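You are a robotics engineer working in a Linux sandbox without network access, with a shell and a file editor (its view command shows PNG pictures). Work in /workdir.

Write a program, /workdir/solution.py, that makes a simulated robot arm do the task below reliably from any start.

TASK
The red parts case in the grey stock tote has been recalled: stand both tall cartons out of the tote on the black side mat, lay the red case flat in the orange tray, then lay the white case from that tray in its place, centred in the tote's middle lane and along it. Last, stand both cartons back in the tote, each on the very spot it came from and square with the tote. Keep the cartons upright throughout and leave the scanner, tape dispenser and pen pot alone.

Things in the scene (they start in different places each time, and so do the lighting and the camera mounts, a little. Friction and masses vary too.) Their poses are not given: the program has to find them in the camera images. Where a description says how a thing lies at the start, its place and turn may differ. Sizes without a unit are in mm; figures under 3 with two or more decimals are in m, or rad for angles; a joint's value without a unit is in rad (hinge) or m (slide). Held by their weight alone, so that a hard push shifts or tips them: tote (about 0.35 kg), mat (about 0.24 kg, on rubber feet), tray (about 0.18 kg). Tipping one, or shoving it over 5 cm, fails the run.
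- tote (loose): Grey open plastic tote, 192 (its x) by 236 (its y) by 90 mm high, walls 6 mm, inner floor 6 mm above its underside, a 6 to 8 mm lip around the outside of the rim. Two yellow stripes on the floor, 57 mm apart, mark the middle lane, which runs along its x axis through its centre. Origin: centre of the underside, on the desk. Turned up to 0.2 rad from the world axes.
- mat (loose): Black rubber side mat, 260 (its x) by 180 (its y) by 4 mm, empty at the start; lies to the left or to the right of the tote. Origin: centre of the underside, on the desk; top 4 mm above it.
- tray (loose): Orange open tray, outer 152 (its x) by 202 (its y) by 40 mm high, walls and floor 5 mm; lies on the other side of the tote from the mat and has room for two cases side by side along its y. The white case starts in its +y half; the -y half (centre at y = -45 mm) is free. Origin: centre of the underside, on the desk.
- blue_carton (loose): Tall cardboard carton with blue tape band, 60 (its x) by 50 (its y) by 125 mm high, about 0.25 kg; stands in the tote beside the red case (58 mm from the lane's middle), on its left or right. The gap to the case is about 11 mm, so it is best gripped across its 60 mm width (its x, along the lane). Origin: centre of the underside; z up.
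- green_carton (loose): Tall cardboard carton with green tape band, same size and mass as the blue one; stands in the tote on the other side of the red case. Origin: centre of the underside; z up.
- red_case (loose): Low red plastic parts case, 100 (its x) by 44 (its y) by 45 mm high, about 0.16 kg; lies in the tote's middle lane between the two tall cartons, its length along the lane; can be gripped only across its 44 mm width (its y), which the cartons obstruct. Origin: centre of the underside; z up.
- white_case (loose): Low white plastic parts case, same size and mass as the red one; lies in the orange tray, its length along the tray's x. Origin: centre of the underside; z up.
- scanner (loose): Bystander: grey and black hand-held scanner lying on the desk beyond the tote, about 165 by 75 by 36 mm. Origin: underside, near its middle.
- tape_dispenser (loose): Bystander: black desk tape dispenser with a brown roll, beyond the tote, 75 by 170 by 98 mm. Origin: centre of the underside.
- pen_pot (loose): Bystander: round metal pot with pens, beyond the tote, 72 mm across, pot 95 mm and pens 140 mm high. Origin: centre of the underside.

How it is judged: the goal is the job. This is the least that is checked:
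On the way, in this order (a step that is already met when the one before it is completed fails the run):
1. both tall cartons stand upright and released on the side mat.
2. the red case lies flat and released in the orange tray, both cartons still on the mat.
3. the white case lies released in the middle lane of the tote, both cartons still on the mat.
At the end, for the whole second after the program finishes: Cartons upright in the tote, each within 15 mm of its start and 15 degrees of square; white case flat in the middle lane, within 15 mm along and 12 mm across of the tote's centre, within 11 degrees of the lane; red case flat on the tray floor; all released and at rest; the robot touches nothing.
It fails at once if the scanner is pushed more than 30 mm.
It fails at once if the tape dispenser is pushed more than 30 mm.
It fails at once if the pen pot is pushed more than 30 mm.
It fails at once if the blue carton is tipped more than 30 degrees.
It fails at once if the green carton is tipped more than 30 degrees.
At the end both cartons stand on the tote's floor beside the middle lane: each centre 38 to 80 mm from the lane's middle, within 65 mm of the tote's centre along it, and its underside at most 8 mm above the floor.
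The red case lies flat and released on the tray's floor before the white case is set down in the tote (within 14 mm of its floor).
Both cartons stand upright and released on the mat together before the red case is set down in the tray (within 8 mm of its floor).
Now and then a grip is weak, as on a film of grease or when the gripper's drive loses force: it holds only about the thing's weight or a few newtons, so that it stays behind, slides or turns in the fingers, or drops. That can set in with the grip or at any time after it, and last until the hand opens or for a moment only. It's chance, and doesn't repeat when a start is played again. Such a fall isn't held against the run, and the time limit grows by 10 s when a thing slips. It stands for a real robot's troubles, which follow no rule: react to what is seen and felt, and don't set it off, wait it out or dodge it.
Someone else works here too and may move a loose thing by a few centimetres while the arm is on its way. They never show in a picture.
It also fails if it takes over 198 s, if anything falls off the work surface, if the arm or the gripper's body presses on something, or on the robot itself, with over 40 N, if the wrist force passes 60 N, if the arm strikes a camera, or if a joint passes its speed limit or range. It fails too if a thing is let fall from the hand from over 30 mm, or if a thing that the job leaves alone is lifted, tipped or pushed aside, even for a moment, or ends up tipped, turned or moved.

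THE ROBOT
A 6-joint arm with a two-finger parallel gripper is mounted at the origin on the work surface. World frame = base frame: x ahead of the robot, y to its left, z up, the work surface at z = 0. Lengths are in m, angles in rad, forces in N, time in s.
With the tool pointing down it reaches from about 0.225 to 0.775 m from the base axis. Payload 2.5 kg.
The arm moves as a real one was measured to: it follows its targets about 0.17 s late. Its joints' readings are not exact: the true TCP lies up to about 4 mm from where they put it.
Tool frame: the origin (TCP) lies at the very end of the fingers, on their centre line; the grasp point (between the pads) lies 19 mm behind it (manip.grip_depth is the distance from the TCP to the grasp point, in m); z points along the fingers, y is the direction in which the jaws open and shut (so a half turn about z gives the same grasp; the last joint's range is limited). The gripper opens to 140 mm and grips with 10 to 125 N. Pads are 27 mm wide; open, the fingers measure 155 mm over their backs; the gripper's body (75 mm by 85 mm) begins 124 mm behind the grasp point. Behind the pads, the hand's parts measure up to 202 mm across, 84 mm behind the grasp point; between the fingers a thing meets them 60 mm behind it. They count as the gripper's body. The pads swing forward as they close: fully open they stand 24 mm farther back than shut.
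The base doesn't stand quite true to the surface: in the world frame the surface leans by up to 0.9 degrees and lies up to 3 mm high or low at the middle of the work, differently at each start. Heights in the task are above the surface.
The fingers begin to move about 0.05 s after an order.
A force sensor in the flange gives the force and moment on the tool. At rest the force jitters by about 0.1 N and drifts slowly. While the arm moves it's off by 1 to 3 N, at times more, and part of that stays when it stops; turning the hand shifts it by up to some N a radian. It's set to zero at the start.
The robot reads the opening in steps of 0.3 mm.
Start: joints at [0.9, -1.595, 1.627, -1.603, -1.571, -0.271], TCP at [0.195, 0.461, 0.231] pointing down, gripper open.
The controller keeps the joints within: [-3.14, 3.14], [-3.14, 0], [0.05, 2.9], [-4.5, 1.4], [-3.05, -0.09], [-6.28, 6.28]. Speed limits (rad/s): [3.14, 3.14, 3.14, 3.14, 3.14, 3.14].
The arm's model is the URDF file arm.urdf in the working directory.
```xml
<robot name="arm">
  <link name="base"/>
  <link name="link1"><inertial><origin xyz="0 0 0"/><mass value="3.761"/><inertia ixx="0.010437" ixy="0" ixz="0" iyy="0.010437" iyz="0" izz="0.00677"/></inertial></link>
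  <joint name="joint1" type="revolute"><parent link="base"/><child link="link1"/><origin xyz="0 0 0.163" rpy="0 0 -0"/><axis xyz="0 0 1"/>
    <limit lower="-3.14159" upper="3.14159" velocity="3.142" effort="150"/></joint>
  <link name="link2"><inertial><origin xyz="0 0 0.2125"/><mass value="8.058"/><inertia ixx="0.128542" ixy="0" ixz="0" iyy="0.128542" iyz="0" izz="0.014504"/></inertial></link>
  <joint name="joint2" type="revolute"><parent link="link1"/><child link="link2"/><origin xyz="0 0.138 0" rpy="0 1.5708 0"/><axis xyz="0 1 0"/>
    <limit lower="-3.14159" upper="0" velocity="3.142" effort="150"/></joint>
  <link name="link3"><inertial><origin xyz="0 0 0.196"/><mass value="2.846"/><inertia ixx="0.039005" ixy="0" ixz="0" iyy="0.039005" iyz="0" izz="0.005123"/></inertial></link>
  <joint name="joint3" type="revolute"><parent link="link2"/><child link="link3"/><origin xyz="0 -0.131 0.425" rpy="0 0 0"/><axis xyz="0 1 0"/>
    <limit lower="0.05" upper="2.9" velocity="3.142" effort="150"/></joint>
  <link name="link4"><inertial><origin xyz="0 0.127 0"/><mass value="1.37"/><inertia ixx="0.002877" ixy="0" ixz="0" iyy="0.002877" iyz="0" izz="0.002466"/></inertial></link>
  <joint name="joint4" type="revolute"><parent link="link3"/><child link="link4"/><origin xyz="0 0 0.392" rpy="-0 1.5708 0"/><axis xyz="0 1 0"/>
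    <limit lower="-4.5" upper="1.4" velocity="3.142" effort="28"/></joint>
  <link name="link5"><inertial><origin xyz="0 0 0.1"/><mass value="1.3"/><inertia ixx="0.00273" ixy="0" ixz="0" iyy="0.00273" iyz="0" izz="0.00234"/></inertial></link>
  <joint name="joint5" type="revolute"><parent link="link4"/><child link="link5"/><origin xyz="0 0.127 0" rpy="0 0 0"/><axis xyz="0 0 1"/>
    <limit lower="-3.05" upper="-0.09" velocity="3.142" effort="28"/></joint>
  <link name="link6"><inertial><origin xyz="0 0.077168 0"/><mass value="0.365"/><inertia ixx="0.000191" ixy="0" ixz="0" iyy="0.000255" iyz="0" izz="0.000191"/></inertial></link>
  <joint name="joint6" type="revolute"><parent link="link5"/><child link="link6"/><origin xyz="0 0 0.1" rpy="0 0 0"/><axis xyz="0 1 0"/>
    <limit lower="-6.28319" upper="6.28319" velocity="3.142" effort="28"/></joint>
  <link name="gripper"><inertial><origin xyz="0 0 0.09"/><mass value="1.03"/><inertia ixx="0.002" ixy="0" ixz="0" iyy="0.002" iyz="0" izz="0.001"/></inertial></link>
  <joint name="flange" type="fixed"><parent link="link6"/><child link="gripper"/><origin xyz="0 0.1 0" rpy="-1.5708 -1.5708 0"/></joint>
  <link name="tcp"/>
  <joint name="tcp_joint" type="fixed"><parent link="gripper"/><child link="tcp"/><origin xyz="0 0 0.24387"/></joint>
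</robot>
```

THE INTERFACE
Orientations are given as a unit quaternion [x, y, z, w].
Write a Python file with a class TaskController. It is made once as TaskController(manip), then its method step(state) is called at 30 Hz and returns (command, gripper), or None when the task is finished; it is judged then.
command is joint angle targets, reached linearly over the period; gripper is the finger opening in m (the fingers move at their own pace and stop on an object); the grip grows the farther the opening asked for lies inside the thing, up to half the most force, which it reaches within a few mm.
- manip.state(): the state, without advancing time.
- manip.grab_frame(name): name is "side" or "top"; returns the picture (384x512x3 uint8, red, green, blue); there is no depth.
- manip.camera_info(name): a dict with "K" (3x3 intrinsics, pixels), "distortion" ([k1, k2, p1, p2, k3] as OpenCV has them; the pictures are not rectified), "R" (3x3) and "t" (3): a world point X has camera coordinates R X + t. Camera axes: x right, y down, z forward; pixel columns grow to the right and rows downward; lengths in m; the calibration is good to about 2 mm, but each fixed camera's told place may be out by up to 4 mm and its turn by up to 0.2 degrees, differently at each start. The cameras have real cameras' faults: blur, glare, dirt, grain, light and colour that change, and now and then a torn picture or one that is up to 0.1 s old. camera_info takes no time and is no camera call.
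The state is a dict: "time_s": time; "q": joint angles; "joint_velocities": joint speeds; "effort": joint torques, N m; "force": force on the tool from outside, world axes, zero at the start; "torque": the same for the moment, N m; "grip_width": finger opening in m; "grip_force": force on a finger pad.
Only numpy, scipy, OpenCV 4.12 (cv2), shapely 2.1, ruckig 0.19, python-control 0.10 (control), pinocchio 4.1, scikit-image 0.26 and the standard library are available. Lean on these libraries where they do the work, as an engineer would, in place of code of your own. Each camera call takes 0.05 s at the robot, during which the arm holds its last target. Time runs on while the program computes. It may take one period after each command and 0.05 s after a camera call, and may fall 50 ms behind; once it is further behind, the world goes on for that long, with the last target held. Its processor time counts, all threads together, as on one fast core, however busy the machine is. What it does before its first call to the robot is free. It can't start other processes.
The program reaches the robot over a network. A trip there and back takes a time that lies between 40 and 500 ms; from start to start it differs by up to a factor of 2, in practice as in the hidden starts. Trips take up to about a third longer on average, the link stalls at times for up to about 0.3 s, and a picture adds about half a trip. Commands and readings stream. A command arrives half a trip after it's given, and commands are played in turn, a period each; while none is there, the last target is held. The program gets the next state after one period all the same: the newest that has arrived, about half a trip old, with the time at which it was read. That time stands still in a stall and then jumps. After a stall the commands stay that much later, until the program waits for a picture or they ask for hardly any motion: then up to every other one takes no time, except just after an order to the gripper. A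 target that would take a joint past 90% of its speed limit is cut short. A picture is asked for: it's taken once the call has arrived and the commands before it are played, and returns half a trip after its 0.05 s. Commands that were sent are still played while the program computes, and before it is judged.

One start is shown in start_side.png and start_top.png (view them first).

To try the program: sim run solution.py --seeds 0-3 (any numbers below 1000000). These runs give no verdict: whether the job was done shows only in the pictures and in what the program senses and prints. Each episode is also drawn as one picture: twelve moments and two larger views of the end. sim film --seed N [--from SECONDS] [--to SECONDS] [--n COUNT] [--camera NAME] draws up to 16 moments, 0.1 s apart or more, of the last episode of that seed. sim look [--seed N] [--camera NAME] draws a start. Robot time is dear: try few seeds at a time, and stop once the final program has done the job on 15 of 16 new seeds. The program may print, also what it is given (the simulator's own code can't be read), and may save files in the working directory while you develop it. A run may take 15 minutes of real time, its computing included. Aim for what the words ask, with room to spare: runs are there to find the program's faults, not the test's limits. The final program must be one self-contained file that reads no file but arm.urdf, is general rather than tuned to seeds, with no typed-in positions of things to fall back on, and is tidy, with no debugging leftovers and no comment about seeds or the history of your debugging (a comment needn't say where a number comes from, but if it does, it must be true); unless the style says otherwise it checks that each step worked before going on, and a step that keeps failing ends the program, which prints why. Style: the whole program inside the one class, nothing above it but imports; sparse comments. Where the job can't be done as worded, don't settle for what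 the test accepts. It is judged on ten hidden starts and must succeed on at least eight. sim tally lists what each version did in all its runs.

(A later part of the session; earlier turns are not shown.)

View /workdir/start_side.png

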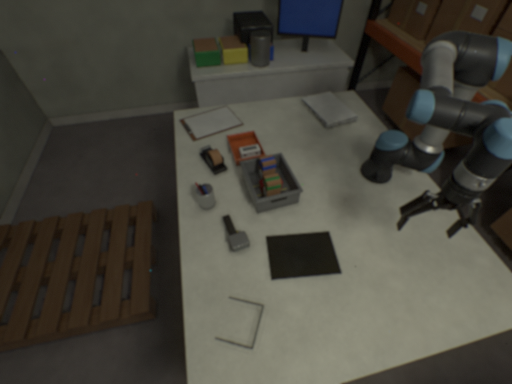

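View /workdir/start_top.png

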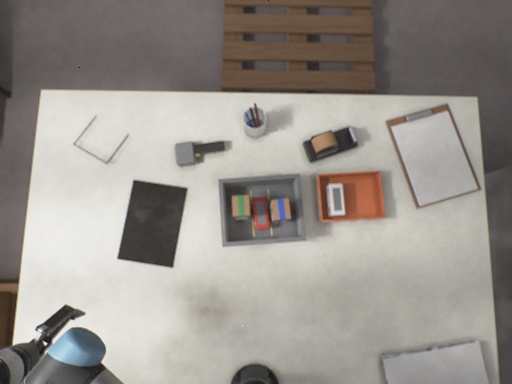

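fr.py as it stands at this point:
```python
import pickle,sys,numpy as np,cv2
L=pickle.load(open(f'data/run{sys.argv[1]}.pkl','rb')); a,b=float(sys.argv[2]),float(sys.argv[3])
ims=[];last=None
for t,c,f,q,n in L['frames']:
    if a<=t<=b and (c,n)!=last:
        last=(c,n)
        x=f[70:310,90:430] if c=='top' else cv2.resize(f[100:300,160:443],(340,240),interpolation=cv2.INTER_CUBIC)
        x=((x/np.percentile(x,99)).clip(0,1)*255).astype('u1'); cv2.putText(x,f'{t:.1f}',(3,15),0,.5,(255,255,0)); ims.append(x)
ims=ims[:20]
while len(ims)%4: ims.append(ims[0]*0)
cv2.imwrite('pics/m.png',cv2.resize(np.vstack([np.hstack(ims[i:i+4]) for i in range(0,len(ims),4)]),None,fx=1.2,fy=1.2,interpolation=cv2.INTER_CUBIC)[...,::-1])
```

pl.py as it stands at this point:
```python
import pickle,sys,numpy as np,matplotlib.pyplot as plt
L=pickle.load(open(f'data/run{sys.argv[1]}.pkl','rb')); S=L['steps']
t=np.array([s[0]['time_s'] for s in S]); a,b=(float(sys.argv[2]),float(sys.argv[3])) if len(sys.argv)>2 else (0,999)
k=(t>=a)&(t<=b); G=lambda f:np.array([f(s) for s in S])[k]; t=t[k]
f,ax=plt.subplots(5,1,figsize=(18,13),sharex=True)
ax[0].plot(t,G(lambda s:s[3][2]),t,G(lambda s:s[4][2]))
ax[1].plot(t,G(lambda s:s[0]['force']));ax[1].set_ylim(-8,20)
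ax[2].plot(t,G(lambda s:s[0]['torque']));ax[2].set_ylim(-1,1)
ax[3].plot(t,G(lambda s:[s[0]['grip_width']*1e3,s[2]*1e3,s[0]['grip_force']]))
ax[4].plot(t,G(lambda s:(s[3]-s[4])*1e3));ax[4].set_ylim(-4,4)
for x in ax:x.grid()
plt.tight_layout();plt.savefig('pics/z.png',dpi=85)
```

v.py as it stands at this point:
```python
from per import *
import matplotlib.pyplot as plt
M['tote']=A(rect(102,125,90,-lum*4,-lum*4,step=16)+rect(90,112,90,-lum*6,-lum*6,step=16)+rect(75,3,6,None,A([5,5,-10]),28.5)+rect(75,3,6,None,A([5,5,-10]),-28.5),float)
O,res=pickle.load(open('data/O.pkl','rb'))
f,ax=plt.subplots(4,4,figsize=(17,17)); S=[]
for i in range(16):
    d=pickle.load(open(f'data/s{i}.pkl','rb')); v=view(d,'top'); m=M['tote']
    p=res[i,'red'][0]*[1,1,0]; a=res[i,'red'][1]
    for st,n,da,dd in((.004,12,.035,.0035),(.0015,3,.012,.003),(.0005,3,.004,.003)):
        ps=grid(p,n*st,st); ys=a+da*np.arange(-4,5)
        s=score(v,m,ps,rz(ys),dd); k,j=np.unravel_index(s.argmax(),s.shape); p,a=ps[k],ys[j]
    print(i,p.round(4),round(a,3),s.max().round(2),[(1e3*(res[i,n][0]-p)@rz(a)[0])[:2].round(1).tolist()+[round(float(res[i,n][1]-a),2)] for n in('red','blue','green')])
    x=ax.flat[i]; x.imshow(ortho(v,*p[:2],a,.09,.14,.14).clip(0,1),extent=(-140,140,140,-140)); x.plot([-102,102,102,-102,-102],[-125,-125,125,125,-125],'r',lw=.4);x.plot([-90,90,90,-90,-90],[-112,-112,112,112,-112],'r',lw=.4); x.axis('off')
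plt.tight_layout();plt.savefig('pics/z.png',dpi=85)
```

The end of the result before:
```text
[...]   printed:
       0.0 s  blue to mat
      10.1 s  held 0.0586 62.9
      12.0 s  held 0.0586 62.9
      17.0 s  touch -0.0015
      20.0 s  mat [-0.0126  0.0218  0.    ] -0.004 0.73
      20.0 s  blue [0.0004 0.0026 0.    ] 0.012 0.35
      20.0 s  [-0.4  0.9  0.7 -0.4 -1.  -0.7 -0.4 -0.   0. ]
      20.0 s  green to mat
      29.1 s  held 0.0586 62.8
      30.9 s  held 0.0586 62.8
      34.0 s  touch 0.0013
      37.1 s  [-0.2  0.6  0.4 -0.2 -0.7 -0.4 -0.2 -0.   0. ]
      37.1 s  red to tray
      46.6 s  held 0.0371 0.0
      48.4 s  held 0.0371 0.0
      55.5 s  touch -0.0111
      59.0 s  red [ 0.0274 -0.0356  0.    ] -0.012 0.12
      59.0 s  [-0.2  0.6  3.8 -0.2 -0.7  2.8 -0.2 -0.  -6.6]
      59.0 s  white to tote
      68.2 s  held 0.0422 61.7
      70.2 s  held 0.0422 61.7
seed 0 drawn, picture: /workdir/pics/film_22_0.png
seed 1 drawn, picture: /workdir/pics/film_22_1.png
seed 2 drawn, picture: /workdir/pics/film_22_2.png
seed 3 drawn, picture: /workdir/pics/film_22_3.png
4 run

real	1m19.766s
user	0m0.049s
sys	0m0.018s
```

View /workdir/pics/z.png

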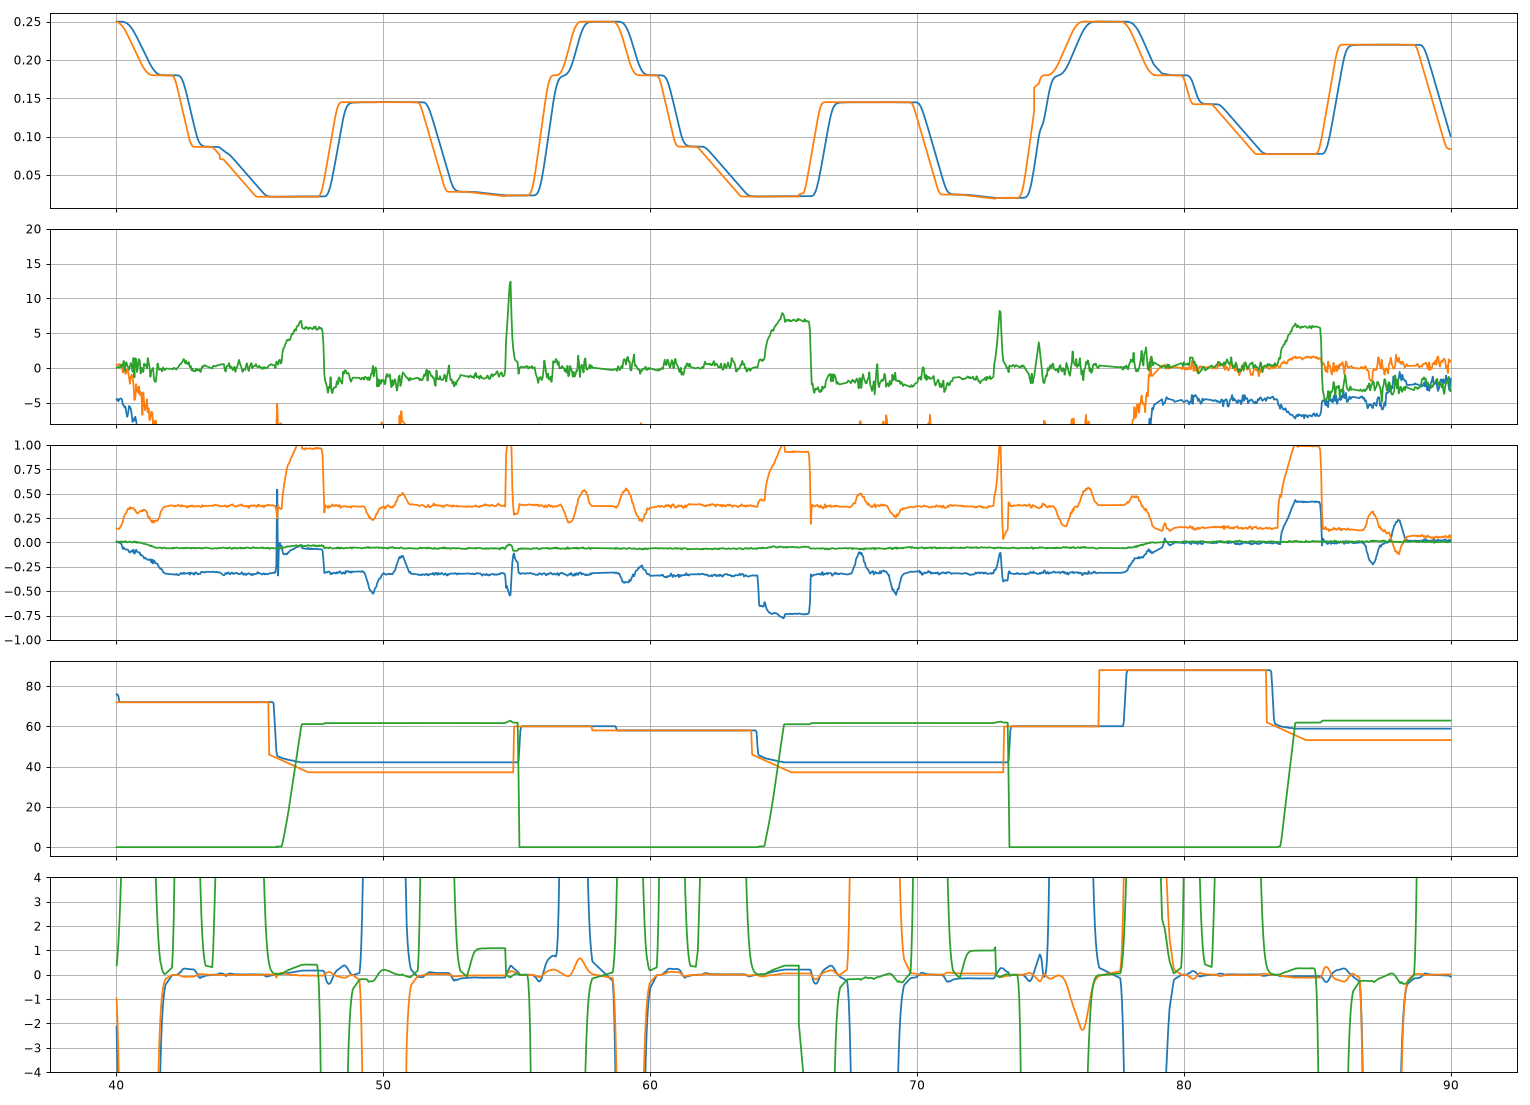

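```bash
cd /workdir; sim film --seed 3 --from 44 --to 47 --n 12 --camera side; python3 fr.py 2 78 125; python3 pl.py 2 100 122; python3 - <<'E'
import pickle,numpy as np
S=pickle.load(open('data/run0.pkl','rb'))['steps']
for a,b in((45.7,47.3),(83,84.6)):
  for s in S:
    if a<s[0]['time_s']<b: print(round(s[0]['time_s'],2),round(s[2]*1e3,1),round(s[0]['grip_width']*1e3,1),round(s[0]['grip_force'],1),end=' | ')
  print()
E
```

View /workdir/pics/m.png

View /workdir/pics/z.png

```text
picture: /workdir/pics/part_0_3.png
45.73 46.0 72.1 0.0 | 45.76 45.8 72.1 0.0 | 45.79 45.6 72.1 0.0 | 45.83 45.4 72.1 0.0 | 45.86 45.2 72.1 0.0 | 45.89 45.0 71.2 0.0 | 45.92 44.8 64.0 0.0 | 45.96 44.6 55.9 0.0 | 45.99 44.4 47.8 0.0 | 46.02 44.2 45.4 0.4 | 46.06 44.0 45.1 0.0 | 46.09 43.8 44.9 0.3 | 46.12 43.6 44.9 0.3 | 46.16 43.4 44.6 0.3 | 46.19 43.2 44.3 0.3 | 46.23 43.0 44.3 2.1 | 46.26 42.8 44.0 4.2 | 46.29 42.6 44.0 6.4 | 46.33 42.4 44.0 8.7 | 46.36 42.2 43.7 11.1 | 46.39 42.0 43.7 13.6 | 46.42 41.8 43.4 16.2 | 46.46 41.6 43.4 19.0 | 46.49 41.4 43.4 21.9 | 46.52 41.2 43.1 24.8 | 46.56 41.0 43.1 27.8 | 46.59 40.8 43.1 30.7 | 46.62 40.6 43.1 33.7 | 46.66 40.4 42.8 36.6 | 46.69 40.2 42.8 39.5 | 46.73 40.0 42.8 42.5 | 46.76 39.8 42.5 45.4 | 46.79 39.6 42.5 48.3 | 46.83 39.4 42.5 51.3 | 46.86 39.2 42.2 54.2 | 46.89 39.0 42.2 57.1 | 46.92 38.8 42.2 60.0 | 46.96 38.6 42.2 61.1 | 46.99 38.4 42.2 61.1 | 47.02 38.2 42.2 61.1 | 47.06 38.0 42.2 61.1 | 47.09 37.8 42.2 61.1 | 47.12 37.6 42.2 61.1 | 47.16 37.4 42.2 61.1 | 47.19 37.2 42.2 61.1 | 47.23 37.2 42.2 61.1 | 47.26 37.2 42.2 61.1 | 47.29 37.2 42.2 61.1 | 
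83.03 88.0 87.9 0.0 | 83.07 88.0 87.9 0.0 | 83.1 62.0 87.9 0.0 | 83.13 61.8 87.9 0.0 | 83.17 61.6 87.9 0.0 | 83.2 61.4 87.9 0.0 | 83.23 61.2 87.9 0.0 | 83.27 61.0 87.0 0.0 | 83.3 60.8 80.1 0.0 | 83.33 60.6 71.8 0.0 | 83.37 60.4 63.7 0.0 | 83.4 60.2 61.6 0.0 | 83.43 60.0 61.0 0.0 | 83.47 59.8 61.0 0.0 | 83.5 59.6 60.7 0.0 | 83.53 59.4 60.4 0.3 | 83.57 59.2 60.4 0.4 | 83.6 59.0 60.1 0.4 | 83.63 58.8 60.1 2.7 | 83.67 58.6 59.8 5.8 | 83.7 58.4 59.8 9.8 | 83.73 58.2 59.8 13.5 | 83.77 58.0 59.8 17.3 | 83.8 57.8 59.5 21.0 | 83.83 57.6 59.5 24.7 | 83.87 57.4 59.5 28.5 | 83.9 57.2 59.5 32.2 | 83.93 57.0 59.2 35.9 | 83.97 56.8 59.2 39.6 | 84.0 56.6 59.2 43.3 | 84.03 56.4 59.2 47.0 | 84.07 56.2 59.2 50.7 | 84.1 56.0 58.9 54.4 | 84.13 55.8 58.9 58.1 | 84.17 55.6 58.9 61.7 | 84.2 55.4 58.9 61.9 | 84.23 55.2 58.9 61.9 | 84.27 55.0 58.9 61.9 | 84.3 54.8 58.9 61.9 | 84.33 54.6 58.9 61.9 | 84.37 54.4 58.9 61.9 | 84.4 54.2 58.9 61.9 | 84.43 54.0 58.9 61.9 | 84.47 53.8 58.9 61.9 | 84.5 53.6 58.9 61.9 | 84.53 53.4 58.9 61.9 | 84.57 53.2 58.9 61.9 |
```

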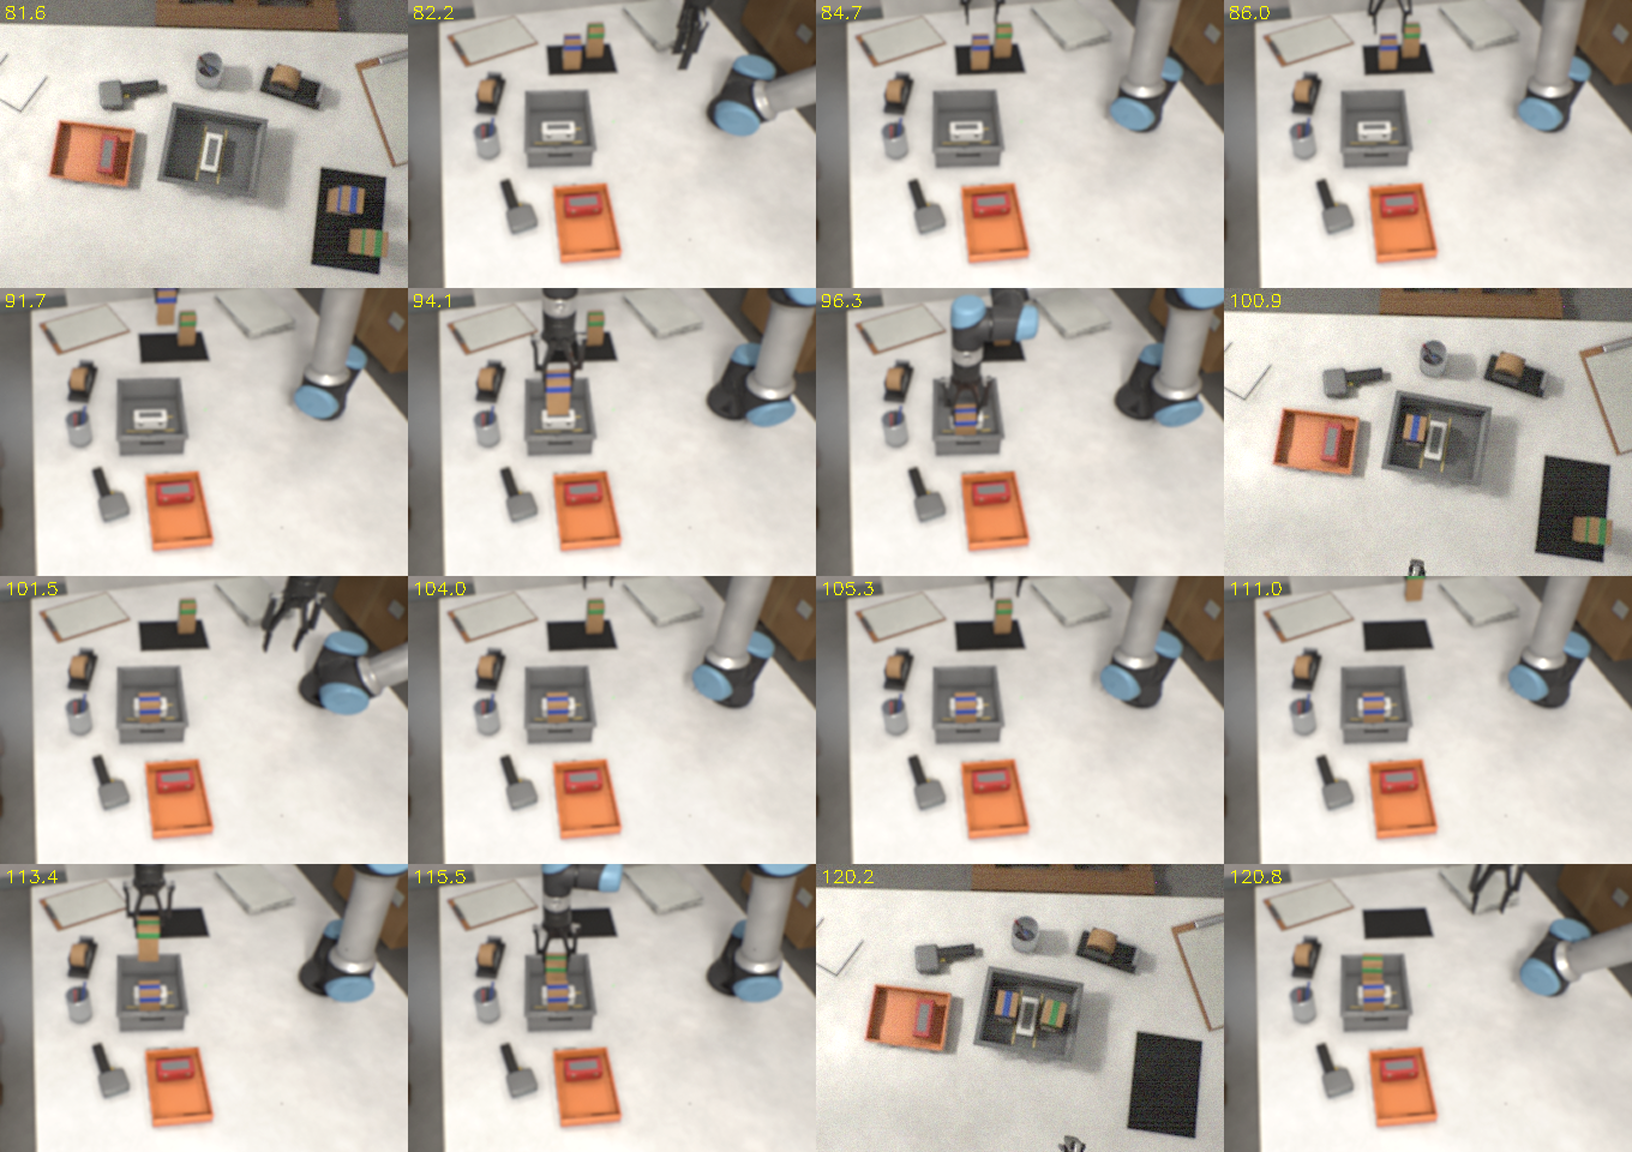

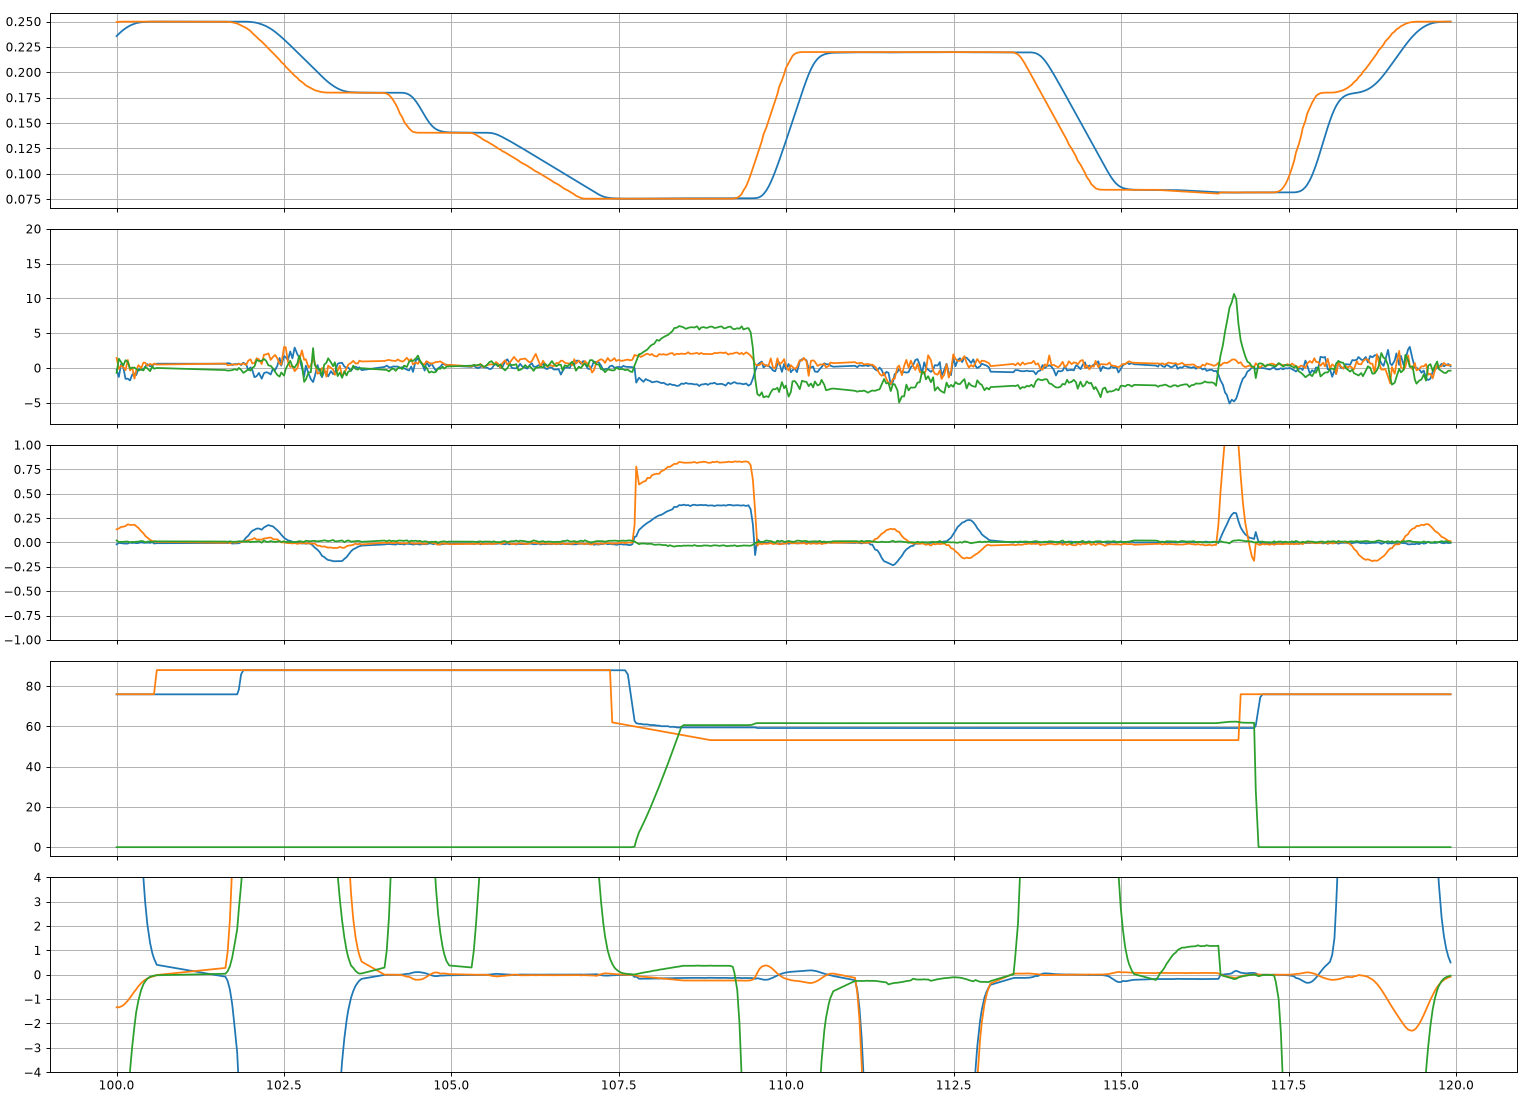

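View /workdir/pics/part_0_3.png

```bash
cd /workdir; cat > v.py <<'E'
import pickle,numpy as np,cv2
def F(s,c,t):
    L=pickle.load(open(f'data/run{s}.pkl','rb'))['frames']
    return min([x for x in L if x[1]==c],key=lambda x:abs(x[0]-t))[2]
def z(f,x,y,w,h,k):
    a=f[y:y+h,x:x+w]; a=(a/np.percentile(a,99.5)).clip(0,1)*255
    return cv2.resize(a.astype('uint8'),None,fx=k,fy=k,interpolation=cv2.INTER_CUBIC)[...,::-1]
cv2.imwrite('pics/z.png',np.vstack([np.hstack([z(F(2,'top',81.6),330,205,100,100,5),z(F(2,'top',120.2),215,145,100,100,5),z(F(1,'top',79.7),345,150,100,100,5)]),
np.hstack([z(F(2,'side',94.1),215,120,100,100,5),z(F(2,'side',74),215,120,100,100,5),z(F(2,'side',71.8),225,180,100,100,5)]),
np.hstack([z(F(2,'side',13.6),235,70,100,100,5),z(F(2,'side',54.6),225,180,100,100,5),z(F(2,'side',64.5),225,190,100,100,5)])]))
E
python3 v.py
```

View /workdir/pics/z.png

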